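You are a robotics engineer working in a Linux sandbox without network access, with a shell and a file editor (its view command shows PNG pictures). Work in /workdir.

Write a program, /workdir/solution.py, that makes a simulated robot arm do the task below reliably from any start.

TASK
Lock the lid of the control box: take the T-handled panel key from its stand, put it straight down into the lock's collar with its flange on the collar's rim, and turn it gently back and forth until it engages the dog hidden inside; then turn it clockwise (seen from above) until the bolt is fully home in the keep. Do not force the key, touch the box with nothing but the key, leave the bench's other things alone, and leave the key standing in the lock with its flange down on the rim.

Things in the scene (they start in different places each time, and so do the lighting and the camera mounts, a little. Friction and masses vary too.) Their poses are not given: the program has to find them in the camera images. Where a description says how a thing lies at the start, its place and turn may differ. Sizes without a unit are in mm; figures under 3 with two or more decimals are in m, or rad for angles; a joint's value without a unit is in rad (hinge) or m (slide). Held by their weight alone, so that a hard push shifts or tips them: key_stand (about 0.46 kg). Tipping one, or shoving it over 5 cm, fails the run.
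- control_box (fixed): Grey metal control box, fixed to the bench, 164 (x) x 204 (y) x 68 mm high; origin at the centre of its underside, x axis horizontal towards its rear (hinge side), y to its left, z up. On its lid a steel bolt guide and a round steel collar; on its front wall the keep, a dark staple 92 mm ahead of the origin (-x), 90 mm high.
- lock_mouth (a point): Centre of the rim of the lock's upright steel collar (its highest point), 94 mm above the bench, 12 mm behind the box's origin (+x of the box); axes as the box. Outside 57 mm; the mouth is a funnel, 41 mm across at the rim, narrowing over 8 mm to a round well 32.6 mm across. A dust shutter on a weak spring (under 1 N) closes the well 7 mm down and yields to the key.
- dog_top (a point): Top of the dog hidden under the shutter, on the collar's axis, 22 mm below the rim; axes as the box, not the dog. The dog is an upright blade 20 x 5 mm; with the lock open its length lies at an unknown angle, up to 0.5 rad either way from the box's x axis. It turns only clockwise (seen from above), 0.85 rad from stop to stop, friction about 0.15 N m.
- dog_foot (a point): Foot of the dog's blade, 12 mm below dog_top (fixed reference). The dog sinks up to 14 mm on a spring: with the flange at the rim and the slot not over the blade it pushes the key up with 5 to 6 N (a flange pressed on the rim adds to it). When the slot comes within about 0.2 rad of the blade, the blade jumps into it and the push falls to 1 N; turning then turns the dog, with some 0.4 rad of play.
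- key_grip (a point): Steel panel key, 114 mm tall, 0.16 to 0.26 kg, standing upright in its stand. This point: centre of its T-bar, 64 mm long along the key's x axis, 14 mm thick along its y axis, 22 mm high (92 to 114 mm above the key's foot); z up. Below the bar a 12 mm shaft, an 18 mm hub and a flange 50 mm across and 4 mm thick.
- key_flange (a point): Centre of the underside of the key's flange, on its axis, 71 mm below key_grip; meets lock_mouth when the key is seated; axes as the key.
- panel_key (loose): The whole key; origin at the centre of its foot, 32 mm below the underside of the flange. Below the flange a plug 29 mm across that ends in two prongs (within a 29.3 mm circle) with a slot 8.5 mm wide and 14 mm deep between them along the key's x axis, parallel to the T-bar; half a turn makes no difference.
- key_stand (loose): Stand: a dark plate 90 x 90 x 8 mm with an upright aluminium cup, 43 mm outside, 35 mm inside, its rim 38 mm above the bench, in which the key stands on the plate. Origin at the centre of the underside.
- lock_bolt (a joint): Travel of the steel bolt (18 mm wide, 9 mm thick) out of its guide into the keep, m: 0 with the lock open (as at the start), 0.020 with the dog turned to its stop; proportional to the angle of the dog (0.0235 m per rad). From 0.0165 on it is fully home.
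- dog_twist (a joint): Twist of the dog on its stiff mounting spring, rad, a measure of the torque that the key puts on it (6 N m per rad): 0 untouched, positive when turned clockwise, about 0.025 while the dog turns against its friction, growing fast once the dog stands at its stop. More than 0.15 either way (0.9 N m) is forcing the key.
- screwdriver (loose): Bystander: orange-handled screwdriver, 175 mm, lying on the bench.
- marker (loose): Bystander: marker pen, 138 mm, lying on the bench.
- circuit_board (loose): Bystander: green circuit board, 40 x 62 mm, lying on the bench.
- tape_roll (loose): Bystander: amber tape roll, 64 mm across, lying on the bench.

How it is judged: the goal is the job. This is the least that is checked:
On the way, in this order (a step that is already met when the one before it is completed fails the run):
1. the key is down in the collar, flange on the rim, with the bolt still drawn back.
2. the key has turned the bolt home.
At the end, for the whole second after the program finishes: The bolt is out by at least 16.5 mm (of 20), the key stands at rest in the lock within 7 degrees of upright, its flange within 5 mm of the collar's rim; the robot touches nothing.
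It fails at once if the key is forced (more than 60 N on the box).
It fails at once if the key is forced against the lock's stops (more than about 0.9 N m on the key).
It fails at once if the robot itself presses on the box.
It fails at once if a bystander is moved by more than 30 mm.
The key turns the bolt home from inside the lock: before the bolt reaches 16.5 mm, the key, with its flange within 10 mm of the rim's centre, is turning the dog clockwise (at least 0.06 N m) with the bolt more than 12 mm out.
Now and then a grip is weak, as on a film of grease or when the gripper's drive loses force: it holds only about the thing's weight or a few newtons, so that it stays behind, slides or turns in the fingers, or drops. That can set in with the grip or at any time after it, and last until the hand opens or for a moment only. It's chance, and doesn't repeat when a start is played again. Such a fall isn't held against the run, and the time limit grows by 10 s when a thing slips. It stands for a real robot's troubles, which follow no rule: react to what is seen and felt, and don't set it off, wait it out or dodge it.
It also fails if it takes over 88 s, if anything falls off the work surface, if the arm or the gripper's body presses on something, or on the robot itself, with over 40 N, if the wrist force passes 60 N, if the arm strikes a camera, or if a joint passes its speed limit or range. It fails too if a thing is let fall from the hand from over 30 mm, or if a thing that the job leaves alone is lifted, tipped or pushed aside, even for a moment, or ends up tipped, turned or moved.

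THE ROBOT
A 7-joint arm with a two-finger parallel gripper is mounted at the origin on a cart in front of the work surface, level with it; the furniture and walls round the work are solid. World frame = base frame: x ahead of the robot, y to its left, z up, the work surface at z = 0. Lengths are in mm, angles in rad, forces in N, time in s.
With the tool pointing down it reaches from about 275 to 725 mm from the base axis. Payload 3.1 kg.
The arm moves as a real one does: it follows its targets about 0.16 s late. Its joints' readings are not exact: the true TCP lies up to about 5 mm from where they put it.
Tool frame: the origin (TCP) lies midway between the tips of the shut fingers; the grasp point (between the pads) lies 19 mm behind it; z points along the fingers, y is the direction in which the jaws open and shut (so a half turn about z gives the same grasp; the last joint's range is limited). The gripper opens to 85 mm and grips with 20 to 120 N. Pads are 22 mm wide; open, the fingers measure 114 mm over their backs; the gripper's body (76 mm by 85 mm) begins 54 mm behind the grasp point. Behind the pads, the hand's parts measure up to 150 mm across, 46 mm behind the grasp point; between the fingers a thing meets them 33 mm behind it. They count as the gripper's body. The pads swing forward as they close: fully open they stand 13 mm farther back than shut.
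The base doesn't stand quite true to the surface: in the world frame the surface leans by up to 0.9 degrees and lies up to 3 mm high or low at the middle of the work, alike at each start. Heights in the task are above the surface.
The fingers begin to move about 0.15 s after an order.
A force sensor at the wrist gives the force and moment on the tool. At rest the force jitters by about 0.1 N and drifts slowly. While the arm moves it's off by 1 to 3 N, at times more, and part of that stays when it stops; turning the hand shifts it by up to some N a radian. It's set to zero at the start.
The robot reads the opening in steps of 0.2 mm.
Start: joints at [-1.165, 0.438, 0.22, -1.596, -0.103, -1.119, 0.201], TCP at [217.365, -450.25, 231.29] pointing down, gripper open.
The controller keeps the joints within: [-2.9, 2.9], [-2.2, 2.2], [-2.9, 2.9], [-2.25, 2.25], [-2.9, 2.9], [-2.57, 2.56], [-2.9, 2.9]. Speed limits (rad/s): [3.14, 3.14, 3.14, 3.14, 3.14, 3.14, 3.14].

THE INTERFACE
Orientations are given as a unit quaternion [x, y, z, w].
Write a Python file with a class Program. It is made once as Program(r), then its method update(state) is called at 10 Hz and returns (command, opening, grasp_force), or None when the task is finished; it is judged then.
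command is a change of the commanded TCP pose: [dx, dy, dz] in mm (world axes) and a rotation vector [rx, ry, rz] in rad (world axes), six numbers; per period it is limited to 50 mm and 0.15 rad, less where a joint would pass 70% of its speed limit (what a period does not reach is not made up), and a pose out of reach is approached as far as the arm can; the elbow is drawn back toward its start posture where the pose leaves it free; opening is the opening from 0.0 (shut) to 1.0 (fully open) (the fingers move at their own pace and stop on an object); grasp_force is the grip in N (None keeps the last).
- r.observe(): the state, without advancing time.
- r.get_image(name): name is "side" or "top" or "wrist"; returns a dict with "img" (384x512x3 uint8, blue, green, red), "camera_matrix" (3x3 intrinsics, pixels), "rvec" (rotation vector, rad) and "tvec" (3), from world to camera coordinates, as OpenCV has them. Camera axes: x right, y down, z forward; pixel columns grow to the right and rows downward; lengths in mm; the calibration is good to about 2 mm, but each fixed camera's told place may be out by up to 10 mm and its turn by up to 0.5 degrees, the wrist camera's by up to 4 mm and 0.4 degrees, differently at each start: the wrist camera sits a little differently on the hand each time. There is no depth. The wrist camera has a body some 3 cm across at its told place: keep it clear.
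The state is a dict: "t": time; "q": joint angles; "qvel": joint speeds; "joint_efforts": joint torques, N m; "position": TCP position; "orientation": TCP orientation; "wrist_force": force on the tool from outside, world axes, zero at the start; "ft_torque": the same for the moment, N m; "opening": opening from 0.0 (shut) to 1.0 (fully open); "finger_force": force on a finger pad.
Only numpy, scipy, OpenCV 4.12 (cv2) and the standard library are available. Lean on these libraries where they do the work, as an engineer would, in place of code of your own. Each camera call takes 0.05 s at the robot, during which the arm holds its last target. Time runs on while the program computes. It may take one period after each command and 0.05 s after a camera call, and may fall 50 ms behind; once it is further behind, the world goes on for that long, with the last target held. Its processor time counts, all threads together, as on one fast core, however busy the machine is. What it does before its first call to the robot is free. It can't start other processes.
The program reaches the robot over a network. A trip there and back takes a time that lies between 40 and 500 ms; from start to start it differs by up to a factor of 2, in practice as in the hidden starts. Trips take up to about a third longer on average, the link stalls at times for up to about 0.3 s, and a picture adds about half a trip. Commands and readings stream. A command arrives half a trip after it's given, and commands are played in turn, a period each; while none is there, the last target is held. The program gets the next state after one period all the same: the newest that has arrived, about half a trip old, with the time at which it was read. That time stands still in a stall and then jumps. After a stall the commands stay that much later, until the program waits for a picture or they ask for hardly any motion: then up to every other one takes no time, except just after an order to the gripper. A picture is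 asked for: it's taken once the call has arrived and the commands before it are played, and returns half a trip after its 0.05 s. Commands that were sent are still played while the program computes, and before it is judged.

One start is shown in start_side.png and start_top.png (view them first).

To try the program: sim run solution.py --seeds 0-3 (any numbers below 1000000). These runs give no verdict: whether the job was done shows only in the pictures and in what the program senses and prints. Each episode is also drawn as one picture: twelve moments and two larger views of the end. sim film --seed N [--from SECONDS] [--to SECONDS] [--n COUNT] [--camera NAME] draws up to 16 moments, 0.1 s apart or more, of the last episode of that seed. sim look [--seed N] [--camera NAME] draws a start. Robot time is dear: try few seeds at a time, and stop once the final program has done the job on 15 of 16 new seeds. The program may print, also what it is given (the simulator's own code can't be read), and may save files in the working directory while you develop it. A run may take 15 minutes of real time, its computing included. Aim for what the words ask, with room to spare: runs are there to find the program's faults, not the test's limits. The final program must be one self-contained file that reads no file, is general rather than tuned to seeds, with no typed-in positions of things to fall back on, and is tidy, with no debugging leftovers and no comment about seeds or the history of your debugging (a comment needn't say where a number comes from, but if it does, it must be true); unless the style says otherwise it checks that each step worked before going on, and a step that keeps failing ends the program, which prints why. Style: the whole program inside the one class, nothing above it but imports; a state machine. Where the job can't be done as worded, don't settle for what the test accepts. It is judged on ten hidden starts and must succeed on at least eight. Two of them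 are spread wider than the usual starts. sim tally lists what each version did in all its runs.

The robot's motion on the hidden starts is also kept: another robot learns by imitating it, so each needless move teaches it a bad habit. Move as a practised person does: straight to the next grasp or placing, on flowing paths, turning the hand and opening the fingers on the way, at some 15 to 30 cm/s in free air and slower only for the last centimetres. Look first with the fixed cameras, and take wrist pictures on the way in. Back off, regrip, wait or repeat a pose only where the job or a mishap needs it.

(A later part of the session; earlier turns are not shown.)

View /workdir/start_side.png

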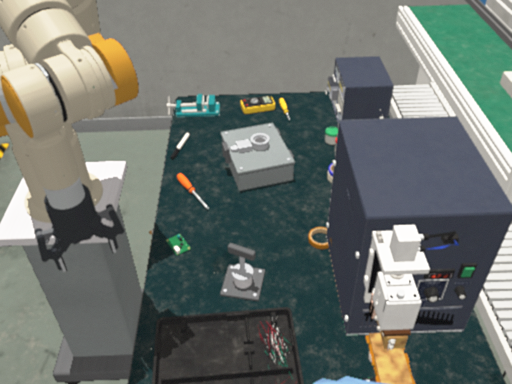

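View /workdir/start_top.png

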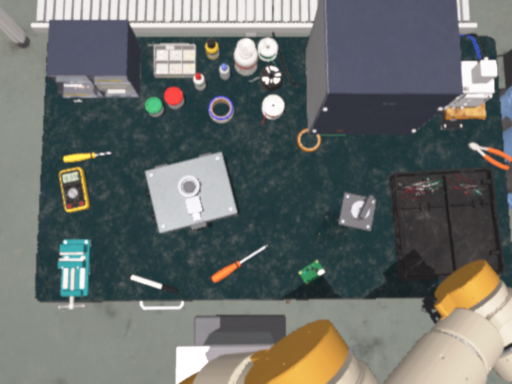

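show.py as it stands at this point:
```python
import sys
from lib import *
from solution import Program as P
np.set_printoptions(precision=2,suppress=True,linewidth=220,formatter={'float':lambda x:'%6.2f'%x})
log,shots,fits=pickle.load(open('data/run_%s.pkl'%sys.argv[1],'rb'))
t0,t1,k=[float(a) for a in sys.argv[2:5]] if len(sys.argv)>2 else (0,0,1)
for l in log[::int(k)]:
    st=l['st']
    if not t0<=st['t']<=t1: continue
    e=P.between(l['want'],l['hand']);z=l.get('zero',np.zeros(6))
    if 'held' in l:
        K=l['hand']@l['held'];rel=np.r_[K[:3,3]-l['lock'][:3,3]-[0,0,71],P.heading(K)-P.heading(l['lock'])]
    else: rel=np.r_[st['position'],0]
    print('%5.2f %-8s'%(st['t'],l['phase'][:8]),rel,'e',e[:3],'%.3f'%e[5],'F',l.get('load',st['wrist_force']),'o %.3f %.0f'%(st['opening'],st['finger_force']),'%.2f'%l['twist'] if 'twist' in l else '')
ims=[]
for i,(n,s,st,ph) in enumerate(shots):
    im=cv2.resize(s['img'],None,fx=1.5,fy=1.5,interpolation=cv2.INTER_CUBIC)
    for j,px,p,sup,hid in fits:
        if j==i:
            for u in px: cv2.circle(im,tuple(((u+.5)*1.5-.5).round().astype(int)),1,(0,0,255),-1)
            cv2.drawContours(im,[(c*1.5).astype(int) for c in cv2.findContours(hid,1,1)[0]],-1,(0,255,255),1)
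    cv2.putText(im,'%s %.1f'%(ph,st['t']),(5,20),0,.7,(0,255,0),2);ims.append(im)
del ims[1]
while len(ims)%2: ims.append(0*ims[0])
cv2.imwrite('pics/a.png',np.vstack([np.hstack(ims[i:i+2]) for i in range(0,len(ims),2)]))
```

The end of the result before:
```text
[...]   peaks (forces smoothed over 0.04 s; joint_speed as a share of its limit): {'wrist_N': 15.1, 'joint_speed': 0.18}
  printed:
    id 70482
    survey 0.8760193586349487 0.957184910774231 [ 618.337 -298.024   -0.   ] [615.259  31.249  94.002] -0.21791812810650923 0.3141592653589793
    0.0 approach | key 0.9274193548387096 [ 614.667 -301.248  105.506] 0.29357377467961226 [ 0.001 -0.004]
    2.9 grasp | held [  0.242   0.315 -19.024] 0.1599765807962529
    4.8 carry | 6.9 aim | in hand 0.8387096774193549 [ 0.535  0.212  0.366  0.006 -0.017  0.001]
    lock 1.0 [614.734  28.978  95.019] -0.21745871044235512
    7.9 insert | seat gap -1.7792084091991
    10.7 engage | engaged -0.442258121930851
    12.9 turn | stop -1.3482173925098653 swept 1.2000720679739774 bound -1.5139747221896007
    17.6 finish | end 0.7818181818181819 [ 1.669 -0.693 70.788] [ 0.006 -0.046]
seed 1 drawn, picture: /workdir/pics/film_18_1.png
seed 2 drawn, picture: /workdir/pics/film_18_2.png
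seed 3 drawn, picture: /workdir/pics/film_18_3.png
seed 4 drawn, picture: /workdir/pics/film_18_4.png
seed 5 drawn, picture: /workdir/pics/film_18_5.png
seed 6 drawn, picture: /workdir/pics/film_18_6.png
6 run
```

```bash
cd /workdir; python3 show.py 70482 8.5 18.3 2;echo; python3 show.py 42667 10 17 2; echo; python3 show.py 37254 9 21 2
```

View /workdir/pics/film_18_5.png

```text
 8.68 insert   [  0.12  -0.03  18.05   0.40] e [  0.12  -0.03  12.75] -0.001 F [ -0.02   0.04   1.03] o 0.160 29 0.01
 8.88 insert   [  0.05   0.08  11.01   0.40] e [  0.06   0.09   8.30] -0.001 F [  0.00   0.01   0.67] o 0.160 29 0.01
 9.07 insert   [  0.02   0.10   5.63   0.40] e [  0.02   0.11   3.85] -0.001 F [ -0.40   0.40   3.05] o 0.160 29 0.02
 9.28 insert   [  0.19  -0.13   3.07   0.40] e [  0.20  -0.14   1.89] -0.001 F [ -0.78   0.52   3.86] o 0.160 29 0.02
 9.48 insert   [  0.29  -0.41   2.08   0.40] e [  0.30  -0.43   1.50] -0.001 F [ -0.97   0.97   4.38] o 0.160 29 0.02
 9.68 insert   [  0.26  -0.73   1.38   0.40] e [  0.27  -0.78   1.41] 0.000 F [ -1.29   1.23   5.08] o 0.160 30 0.01
 9.88 insert   [  0.09  -0.67   0.60   0.40] e [  0.10  -0.69   1.22] -0.000 F [ -0.19   0.02   5.23] o 0.160 29 -0.00
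10.08 insert   [ -0.04  -0.54  -0.08   0.40] e [ -0.03  -0.56   1.15] -0.000 F [  0.46  -0.75   5.73] o 0.160 29 0.01
10.27 insert   [ -0.25  -0.23  -0.74   0.40] e [ -0.25  -0.24   1.08] -0.000 F [  0.45  -0.73   5.71] o 0.160 30 0.01
10.46 insert   [ -0.34  -0.11  -1.37   0.40] e [ -0.35  -0.12   1.05] -0.000 F [  0.55  -0.73   5.98] o 0.160 30 -0.00
10.67 engage   [ -0.30  -0.12  -1.78   0.40] e [ -0.31  -0.13  -1.50] -0.000 F [ -0.03  -0.35   9.90] o 0.160 30 0.01
10.88 engage   [ -0.15  -0.19  -1.81   0.40] e [ -0.18  -0.26  -1.61] 0.100 F [ -0.99   0.20  14.40] o 0.158 47 0.01
11.07 engage   [ -0.18  -0.18  -1.79   0.40] e [ -0.25  -0.29  -1.70] 0.198 F [ -0.92  -0.52  13.16] o 0.158 47 0.03
11.28 engage   [ -0.05   0.47  -1.31   0.32] e [ -0.12   0.39  -1.22] 0.220 F [ -1.37  -0.59   6.44] o 0.158 46 0.04
11.48 engage   [ -0.11   0.70  -1.37   0.22] e [ -0.19   0.63  -1.28] 0.222 F [ -1.36  -0.41   6.58] o 0.158 46 0.03
11.68 engage   [ -0.07   0.78  -1.37   0.12] e [ -0.17   0.72  -1.28] 0.223 F [ -1.30  -0.44   5.85] o 0.158 46 0.06
11.88 engage   [ -0.07   0.78  -1.53   0.02] e [ -0.18   0.74  -1.44] 0.223 F [ -0.26  -1.31   2.40] o 0.158 45 0.04
12.08 engage   [  0.02   0.89  -1.59  -0.08] e [ -0.09   0.86  -1.50] 0.223 F [ -0.71  -0.36   5.10] o 0.158 46 0.06
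12.22 engage   [ -0.02   0.90  -1.58  -0.15] e [ -0.15   0.87  -1.49] 0.250 F [ -0.81  -0.30   4.90] o 0.158 46 0.07
12.48 engage   [  0.04   0.92  -1.55  -0.27] e [ -0.08   0.91  -1.46] 0.228 F [ -0.94  -0.35   5.57] o 0.158 46 0.09
12.68 engage   [ -0.07   0.91  -1.54  -0.34] e [ -0.21   0.92  -1.45] 0.250 F [ -0.70  -0.25   4.65] o 0.158 46 0.11
12.88 turn     [  0.06   0.97  -1.52  -0.44] e [ -0.09   0.99  -1.43] 0.261 F [ -0.38  -0.01   5.02] o 0.158 46 0.18
13.08 turn     [  0.15   1.04  -1.51  -0.54] e [ -0.01   1.08  -1.42] 0.284 F [ -0.27  -0.17   4.20] o 0.158 46 0.27
13.28 turn     [  0.19   1.08  -1.49  -0.64] e [  0.02   1.14  -1.40] 0.308 F [ -0.16  -0.03   4.06] o 0.158 46 0.28
13.48 turn     [  0.27   1.11  -1.49  -0.76] e [  0.16   1.18  -1.39] 0.225 F [ -0.09   0.05   5.04] o 0.158 46 0.28
13.68 turn     [  0.33   1.16  -1.49  -0.87] e [  0.29   1.22  -1.39] 0.116 F [  0.06   0.06   5.30] o 0.158 46 0.29
13.88 turn     [  0.28   1.16  -1.49  -0.96] e [  0.28   1.21  -1.40] 0.059 F [  0.76   0.34   4.78] o 0.158 46 0.26
14.08 turn     [  0.22   2.03  -1.37  -0.98] e [  0.19   2.11  -1.28] 0.064 F [  1.87  -3.83   6.78] o 0.158 46 0.28
14.28 turn     [  0.89   1.76  -1.51  -0.99] e [  0.83   1.85  -1.52] 0.062 F [ -2.02  -2.46  15.47] o 0.158 47 0.30
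14.48 turn     [  0.91   1.72  -1.51  -1.03] e [  0.86   1.81  -1.64] 0.055 F [ -1.75  -2.39  15.29] o 0.158 47 0.31
14.59 turn     [  0.92   1.72  -1.51  -1.04] e [  0.87   1.82  -1.77] 0.063 F [ -1.72  -2.34  15.47] o 0.158 47 0.29
14.88 turn     [  0.90   1.74  -1.50  -1.07] e [  0.85   1.84  -1.81] 0.054 F [ -1.22  -2.37  14.02] o 0.158 47 0.30
15.08 turn     [  0.89   1.76  -1.50  -1.09] e [  0.84   1.87  -1.90] 0.060 F [ -1.01  -2.41  13.53] o 0.158 47 0.29
15.28 turn     [  0.87   1.79  -1.49  -1.10] e [  0.82   1.90  -1.97] 0.062 F [ -0.76  -2.52  12.48] o 0.158 47 0.31
15.48 turn     [  0.87   1.79  -1.49  -1.13] e [  0.81   1.90  -2.02] 0.060 F [ -0.48  -2.51  11.37] o 0.158 47 0.29
15.68 turn     [  0.89   1.82  -1.48  -1.15] e [  0.84   1.95  -2.05] 0.062 F [ -0.45  -2.57  11.10] o 0.158 47 0.28
15.88 turn     [  0.89   1.84  -1.47  -1.17] e [  0.83   1.98  -2.07] 0.065 F [ -0.09  -2.65  10.17] o 0.158 47 0.27
16.08 turn     [  0.90   1.85  -1.47  -1.19] e [  0.84   2.00  -2.09] 0.062 F [  0.02  -2.59  10.24] o 0.158 47 0.29
16.28 turn     [  0.89   1.86  -1.48  -1.21] e [  0.84   2.03  -2.11] 0.062 F [  0.14  -2.70   9.63] o 0.158 47 0.28
16.48 turn     [  0.90   1.87  -1.48  -1.23] e [  0.85   2.06  -2.13] 0.061 F [  0.23  -2.71   9.54] o 0.158 46 0.29
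16.68 turn     [  0.91   1.87  -1.48  -1.25] e [  0.86   2.07  -2.13] 0.064 F [  0.34  -2.68   9.12] o 0.158 46 0.27
16.88 turn     [  0.92   1.88  -1.47  -1.28] e [  0.88   2.11  -2.13] 0.061 F [  0.42  -2.64   9.05] o 0.158 46 0.29
17.05 turn     [  0.94   1.87  -1.48  -1.30] e [  0.89   2.11  -2.13] 0.063 F [  0.49  -2.62   8.91] o 0.158 46 0.29
17.28 turn     [  0.95   1.86  -1.48  -1.32] e [  0.90   2.11  -2.13] 0.056 F [  0.54  -2.60   8.81] o 0.158 46 0.29
17.48 turn     [  0.95   1.85  -1.48  -1.34] e [  0.91   2.11  -2.14] 0.057 F [  0.57  -2.62   8.39] o 0.158 46 0.33
17.68 finish   [  0.97   1.86  -1.48  -1.36] e [  0.97   2.10  -2.14] -0.024 F [  0.66  -2.60   8.06] o 0.158 46 0.37
17.88 finish   [616.11  31.32 145.85   0.00] e [  0.98   2.07  -2.15] -0.081 F [  0.79  -2.61   8.89] o 0.158 46 0.40
18.07 finish   [616.19  31.26 145.85   0.00] e [  1.05   2.02  -2.15] -0.078 F [  0.79  -2.61   8.89] o 0.158 46 0.40
18.27 finish   [615.68  31.25 145.88   0.00] e [  0.54   2.01  -2.12] -0.025 F [  0.79  -2.61   8.89] o 0.158 46 0.40

10.19 insert   [  0.12  -0.11   0.95   0.40] e [  0.13  -0.12   1.58] -0.001 F [ -0.08   0.45   5.66] o 0.160 30 -0.01
10.40 insert   [  0.07  -0.08   0.26   0.40] e [  0.07  -0.09   1.48] -0.001 F [  0.26   0.29   5.75] o 0.160 30 -0.01
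10.57 insert   [  0.04  -0.06  -0.29   0.40] e [  0.04  -0.07   1.53] -0.001 F [  0.42   0.34   7.27] o 0.160 30 -0.01
10.80 engage   [  0.19  -0.11  -0.36   0.40] e [  0.20  -0.15  -1.56] 0.050 F [ -0.69   0.96  12.52] o 0.160 31 -0.01
10.97 engage   [  0.32  -0.18  -0.40   0.40] e [  0.32  -0.29  -1.72] 0.150 F [ -1.38   1.51  17.03] o 0.158 47 -0.00
11.20 engage   [ -0.14  -0.33  -0.31   0.38] e [ -0.16  -0.49  -1.77] 0.230 F [  0.22  -0.57  13.82] o 0.158 47 0.02
11.40 engage   [ -0.64  -0.07  -0.23   0.29] e [ -0.69  -0.22  -1.69] 0.242 F [ -0.67  -0.60   6.99] o 0.158 46 0.02
11.54 engage   [ -0.42   0.30  -0.18   0.22] e [ -0.47   0.16  -1.64] 0.250 F [ -0.71  -0.25   7.47] o 0.158 46 0.02
11.79 engage   [ -0.52   0.40  -0.15   0.10] e [ -0.59   0.29  -1.61] 0.225 F [ -0.42  -0.13   7.13] o 0.158 46 0.03
11.99 engage   [ -0.47   0.45  -0.14   0.01] e [ -0.55   0.33  -1.59] 0.235 F [ -0.49  -0.03   7.19] o 0.158 46 0.03
12.20 engage   [ -0.34   0.60  -0.10  -0.08] e [ -0.43   0.50  -1.56] 0.242 F [ -0.18   0.26   7.63] o 0.158 46 0.01
12.40 engage   [ -0.88   0.10  -0.20  -0.18] e [ -1.00  -0.00  -1.65] 0.243 F [ -1.69  -0.48   8.87] o 0.158 46 0.04
12.57 engage   [ -0.94   0.07  -0.18  -0.27] e [ -1.08  -0.03  -1.63] 0.250 F [ -1.90  -0.34   8.50] o 0.158 46 0.04
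12.79 engage   [ -0.93   0.09  -0.17  -0.38] e [ -1.08   0.01  -1.63] 0.242 F [ -2.05  -0.23   9.47] o 0.158 46 0.04
12.94 engage   [ -0.89   0.14  -0.15  -0.45] e [ -1.05   0.07  -1.61] 0.250 F [ -1.87   0.03   9.07] o 0.158 46 0.04
13.20 engage   [ -0.62   0.83  -0.18  -0.58] e [ -0.76   0.80  -1.65] 0.223 F [ -1.56   1.34   9.42] o 0.158 46 0.08
13.40 turn     [ -0.59   0.98  -0.18  -0.67] e [ -0.75   0.96  -1.66] 0.252 F [ -1.61   1.71  10.01] o 0.158 46 0.19
13.60 turn     [ -0.55   1.05  -0.17  -0.76] e [ -0.73   1.05  -1.66] 0.282 F [ -1.44   1.88   8.25] o 0.158 46 0.19
13.80 turn     [ -0.47   1.17  -0.16  -0.87] e [ -0.66   1.19  -1.66] 0.292 F [ -1.25   2.09  10.34] o 0.158 46 0.21
13.99 turn     [ -0.40   1.28  -0.16  -0.98] e [ -0.58   1.33  -1.68] 0.298 F [ -1.14   2.35  10.09] o 0.158 46 0.20
14.20 turn     [ -0.29   1.39  -0.17  -1.11] e [ -0.44   1.45  -1.69] 0.244 F [ -0.84   2.54   9.13] o 0.158 46 0.21
14.38 turn     [ -0.19   1.48  -0.16  -1.22] e [ -0.27   1.53  -1.70] 0.146 F [ -0.58   2.56  10.07] o 0.158 46 0.19
14.60 turn     [ -0.08   1.57  -0.16  -1.32] e [ -0.10   1.58  -1.71] 0.068 F [ -0.19   2.91   9.56] o 0.158 46 0.20
14.78 turn     [  0.19   2.09  -0.10  -1.35] e [  0.17   2.09  -1.69] 0.075 F [ -1.95  -0.63  12.45] o 0.158 47 0.19
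14.93 turn     [  0.60   2.34  -0.16  -1.36] e [  0.75   2.31  -1.98] 0.073 F [ -4.76  -0.88  23.79] o 0.158 48 0.27
15.20 turn     [  0.73   2.27  -0.22  -1.41] e [  1.03   2.22  -2.24] 0.052 F [ -5.41  -0.33  29.42] o 0.158 49 0.28
15.38 turn     [  0.72   2.27  -0.21  -1.42] e [  1.30   2.23  -2.64] 0.063 F [ -5.18  -0.33  29.16] o 0.158 49 0.29
15.60 turn     [  0.61   2.36  -0.17  -1.43] e [  1.30   2.32  -2.96] 0.071 F [ -3.13  -0.80  25.69] o 0.158 49 0.25
15.78 turn     [  0.46   2.43  -0.17  -1.45] e [  1.16   2.40  -3.26] 0.065 F [ -2.31  -0.93  23.85] o 0.158 48 0.26
16.00 turn     [  0.30   2.55  -0.13  -1.48] e [  1.00   2.52  -3.47] 0.067 F [ -0.71  -1.49  20.31] o 0.158 48 0.24
16.20 turn     [  0.19   2.65  -0.11  -1.49] e [  0.90   2.62  -3.63] 0.063 F [  0.26  -1.78  17.52] o 0.158 48 0.30
16.39 turn     [  0.21   2.72  -0.09  -1.51] e [  0.93   2.70  -3.76] 0.057 F [  0.40  -2.04  16.02] o 0.158 47 0.33
16.60 finish   [  0.25   2.79  -0.09  -1.53] e [  1.02   2.74  -3.88] -0.033 F [  0.22  -2.17  14.25] o 0.158 47 0.39
16.79 finish   [624.04 -50.26 145.73   0.00] e [  1.06   2.78  -3.91] -0.078 F [  0.28  -2.29  14.10] o 0.158 47 0.42
16.98 finish   [624.06 -50.21 145.74   0.00] e [  1.08   2.82  -3.90] -0.083 F [  0.28  -2.29  14.10] o 0.158 47 0.42

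 9.17 insert   [  0.43  -0.49   2.14   0.40] e [  0.45  -0.53   1.86] -0.001 F [ -0.97   1.56   5.58] o 0.160 31 -0.02
 9.28 insert   [  0.38  -0.63   1.70   0.40] e [  0.40  -0.68   2.02] 0.000 F [ -0.95   1.40   5.57] o 0.160 31 -0.01
 9.57 insert   [  0.07  -0.51   0.53   0.40] e [  0.07  -0.53   1.46] -0.000 F [  0.68   0.21   5.85] o 0.160 31 -0.01
 9.76 insert   [ -0.19  -0.42  -0.14   0.40] e [ -0.20  -0.43   1.38] -0.000 F [  1.09  -0.20   6.31] o 0.160 31 -0.02
 9.97 engage   [ -0.31  -0.36  -0.66   0.40] e [ -0.32  -0.38  -1.50] -0.000 F [  0.69  -0.21   9.13] o 0.160 32 -0.02
10.17 engage   [ -0.16  -0.43  -0.75   0.40] e [ -0.19  -0.57  -1.69] 0.100 F [ -0.11   0.22  14.57] o 0.160 32 -0.03
10.38 engage   [ -0.14  -0.45  -0.74   0.40] e [ -0.20  -0.69  -1.83] 0.200 F [ -0.13  -0.07  16.98] o 0.158 47 -0.02
10.57 engage   [ -0.31  -0.02  -0.42   0.34] e [ -0.41  -0.26  -1.52] 0.242 F [ -1.04  -0.85   5.81] o 0.158 45 -0.02
10.75 engage   [ -0.39   0.25  -0.36   0.26] e [ -0.51   0.01  -1.45] 0.250 F [ -0.84  -0.56   6.03] o 0.158 45 -0.00
10.97 engage   [ -0.22   0.59  -0.28   0.15] e [ -0.35   0.39  -1.37] 0.238 F [ -0.29   0.05   6.21] o 0.158 45 -0.02
11.16 engage   [ -0.15   0.69  -0.29   0.06] e [ -0.31   0.49  -1.38] 0.250 F [ -0.05   0.05   5.78] o 0.158 45 -0.04
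11.38 engage   [ -0.10   0.77  -0.31  -0.04] e [ -0.28   0.60  -1.40] 0.246 F [  0.24   0.14   5.31] o 0.158 45 -0.03
11.56 engage   [ -0.03   0.78  -0.31  -0.13] e [ -0.22   0.63  -1.40] 0.250 F [  0.47   0.09   5.81] o 0.158 45 -0.06
11.77 engage   [ -0.01   0.75  -0.34  -0.24] e [ -0.22   0.63  -1.43] 0.247 F [  0.42  -0.15   5.49] o 0.158 45 -0.03
11.97 engage   [ -0.54   0.47  -0.50  -0.34] e [ -0.80   0.36  -1.59] 0.249 F [ -1.00  -0.09   6.76] o 0.158 45 -0.03
12.17 engage   [ -0.56   0.50  -0.48  -0.43] e [ -0.83   0.41  -1.58] 0.250 F [ -1.21  -0.07   6.95] o 0.158 45 -0.04
12.37 engage   [ -0.55   0.51  -0.47  -0.53] e [ -0.82   0.45  -1.56] 0.250 F [ -1.14   0.05   7.13] o 0.158 45 -0.04
12.57 engage   [ -0.38   0.65  -0.47  -0.64] e [ -0.55   0.63  -1.56] 0.164 F [ -0.60   0.33   6.90] o 0.158 45 -0.04
12.76 engage   [ -0.12   0.87  -0.44  -0.73] e [ -0.18   0.89  -1.54] 0.074 F [  0.01   0.55   6.60] o 0.158 45 0.04
12.97 engage   [ -0.33   0.82  -0.41  -0.79] e [ -0.33   0.84  -1.50] 0.010 F [  2.16   0.87   4.18] o 0.158 45 0.09
13.17 engage   [ -0.07   1.79  -0.32  -0.80] e [  0.00   1.84  -1.43] -0.096 F [  0.49  -3.40  10.36] o 0.158 45 0.10
13.38 engage   [  0.47   1.60  -0.43  -0.80] e [  0.58   1.70  -1.67] -0.140 F [ -2.02  -2.63  16.52] o 0.158 46 0.09
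13.55 engage   [  0.26   1.61  -0.42  -0.75] e [  0.35   1.71  -1.77] -0.140 F [  1.72  -2.07  13.92] o 0.158 46 -0.11
13.78 turn     [ -0.45   2.18  -0.51  -0.67] e [ -0.62   2.25  -1.91] 0.060 F [  2.37   0.10  11.34] o 0.158 46 -0.15
13.97 turn     [ -0.44   2.35  -0.53  -0.64] e [ -0.79   2.40  -1.98] 0.214 F [  2.30   0.42  11.41] o 0.158 46 -0.13
14.16 turn     [ -1.06   2.13  -0.58  -0.68] e [ -1.52   2.18  -2.09] 0.297 F [ -0.72   2.16  12.29] o 0.158 46 -0.05
14.38 turn     [  0.10   0.42   0.86  -0.80] e [ -0.28   0.50  -0.65] 0.294 F [  1.13   1.64   0.15] o 0.158 44 0.03
14.57 turn     [  0.07   0.46   0.84  -0.91] e [ -0.32   0.58  -0.67] 0.300 F [  1.42   1.47   0.96] o 0.158 44 0.10
14.78 turn     [  0.07   0.48   0.82  -1.04] e [ -0.31   0.64  -0.69] 0.295 F [  1.50   1.22   1.36] o 0.158 44 0.05
14.97 turn     [  0.12   0.48   0.83  -1.16] e [ -0.24   0.68  -0.69] 0.295 F [  1.51   1.20   1.98] o 0.158 44 0.07
15.17 turn     [  0.13   0.52   0.83  -1.27] e [ -0.21   0.76  -0.69] 0.300 F [  1.59   1.26   1.66] o 0.158 44 0.07
15.26 turn     [  0.14   0.56   0.82  -1.33] e [ -0.19   0.80  -0.69] 0.285 F [  1.61   1.33   1.64] o 0.158 44 0.07
15.57 turn     [  0.17   0.56   0.81  -1.52] e [  0.02   0.72  -0.70] 0.117 F [  1.62   1.15   1.50] o 0.158 44 0.07
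15.78 turn     [  0.11   0.55   0.79  -1.60] e [ -0.00   0.68  -0.73] 0.076 F [  2.04   1.36   1.48] o 0.158 44 0.04
15.96 turn     [  0.12   1.47   0.69  -1.62] e [ -0.03   1.61  -0.82] 0.083 F [  2.62  -2.86   1.77] o 0.158 45 0.06
16.17 turn     [  0.25   1.20  -0.30  -1.65] e [  0.07   1.38  -1.82] 0.081 F [  2.36  -1.82   5.05] o 0.158 45 0.13
16.38 turn     [  0.14   0.91   0.68  -1.69] e [ -0.04   1.10  -0.84] 0.073 F [  2.43  -0.61   1.48] o 0.158 45 0.21
16.57 let_go   [600.77  70.74 147.32   0.00] e [ -0.11   0.90  -0.65] 0.046 F [  3.04  -0.24  -0.49] o 0.158 44 0.24
16.76 let_go   [600.77  70.59 147.47   0.00] e [ -0.10   0.75  -0.50] 0.016 F [  3.04  -0.24  -0.49] o 0.158 44 0.24
16.98 let_go   [600.32  68.69 148.49   0.00] e [ -0.56  -1.15  -4.48] -0.002 F [  3.04  -0.24  -0.49] o 0.342 0 0.24
17.16 let_go   [599.96  69.22 148.24   0.00] e [ -0.92  -0.63 -29.73] -0.002 F [  3.04  -0.24  -0.49] o 0.499 0 0.24
17.37 let_go   [600.46  69.69 149.03   0.00] e [ -0.41  -0.15 -55.45] -0.001 F [  3.04  -0.24  -0.49] o 0.499 0 0.24
17.54 let_go   [597.68  69.46 160.05   0.00] e [ -3.20  -0.38 -59.51] 0.000 F [  3.04  -0.24  -0.49] o 0.499 0 0.24
17.75 approach [600.83  69.68 191.07   0.00] e [ -0.04  -0.17 -31.90] 0.027 F [  3.04  -0.24  -0.49] o 0.499 0 0.24
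17.97 approach [601.00  69.78 213.27   0.00] e [  0.17  -0.07  -9.71] 0.166 F [  3.04  -0.24  -0.49] o 0.499 0 0.24
18.17 approach [600.96  69.79 221.87   0.00] e [  0.21  -0.07  -1.13] 0.405 F [  3.04  -0.24  -0.49] o 0.499 0 0.24
18.37 approach [601.90  68.37 223.85   0.00] e [  1.23  -1.50   0.81] 0.629 F [  3.04  -0.24  -0.49] o 0.499 0 0.24
18.57 approach [602.95  65.87 227.55   0.00] e [  2.36  -4.02   4.48] 0.740 F [  3.04  -0.24  -0.49] o 0.499 0 0.24
18.77 approach [598.60  62.45 223.85   0.00] e [ -1.90  -7.45   0.75] 0.793 F [  3.04  -0.24  -0.49] o 0.499 0 0.24
18.98 approach [591.61  55.71 216.86   0.00] e [ -8.80 -14.21  -6.27] 0.877 F [  3.04  -0.24  -0.49] o 0.499 0 0.24
19.18 approach [585.14  45.67 216.00   0.00] e [-15.17 -24.26  -7.16] 0.993 F [  3.04  -0.24  -0.49] o 0.499 0 0.24
19.35 approach [577.66  40.36 218.93   0.00] e [-22.57 -29.59  -4.25] 1.156 F [  3.04  -0.24  -0.49] o 0.499 0 0.24
19.56 approach [563.89  25.20 225.61   0.00] e [-36.25 -44.76   2.39] 1.270 F [  3.04  -0.24  -0.49] o 0.499 0 0.24
19.77 approach [555.58  15.81 222.36   0.00] e [-44.50 -54.16  -0.88] 1.387 F [  3.04  -0.24  -0.49] o 0.499 0 0.24
19.98 approach [546.45  20.41 200.63   0.00] e [-53.59 -49.57 -22.62] 1.545 F [  3.04  -0.24  -0.49] o 0.499 0 0.24
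20.18 approach [533.52  23.34 184.02   0.00] e [-66.49 -46.65 -39.24] 1.628 F [  3.04  -0.24  -0.49] o 0.499 0 0.24
20.38 approach [515.93  19.81 170.75   0.00] e [-84.08 -50.18 -52.52] 1.615 F [  3.04  -0.24  -0.49] o 0.499 0 0.24
20.95 approach [486.34   0.61 165.55   0.00] e [-113.66 -69.37 -57.71] 1.480 F [  3.04  -0.24  -0.49] o 0.499 0 0.24
```

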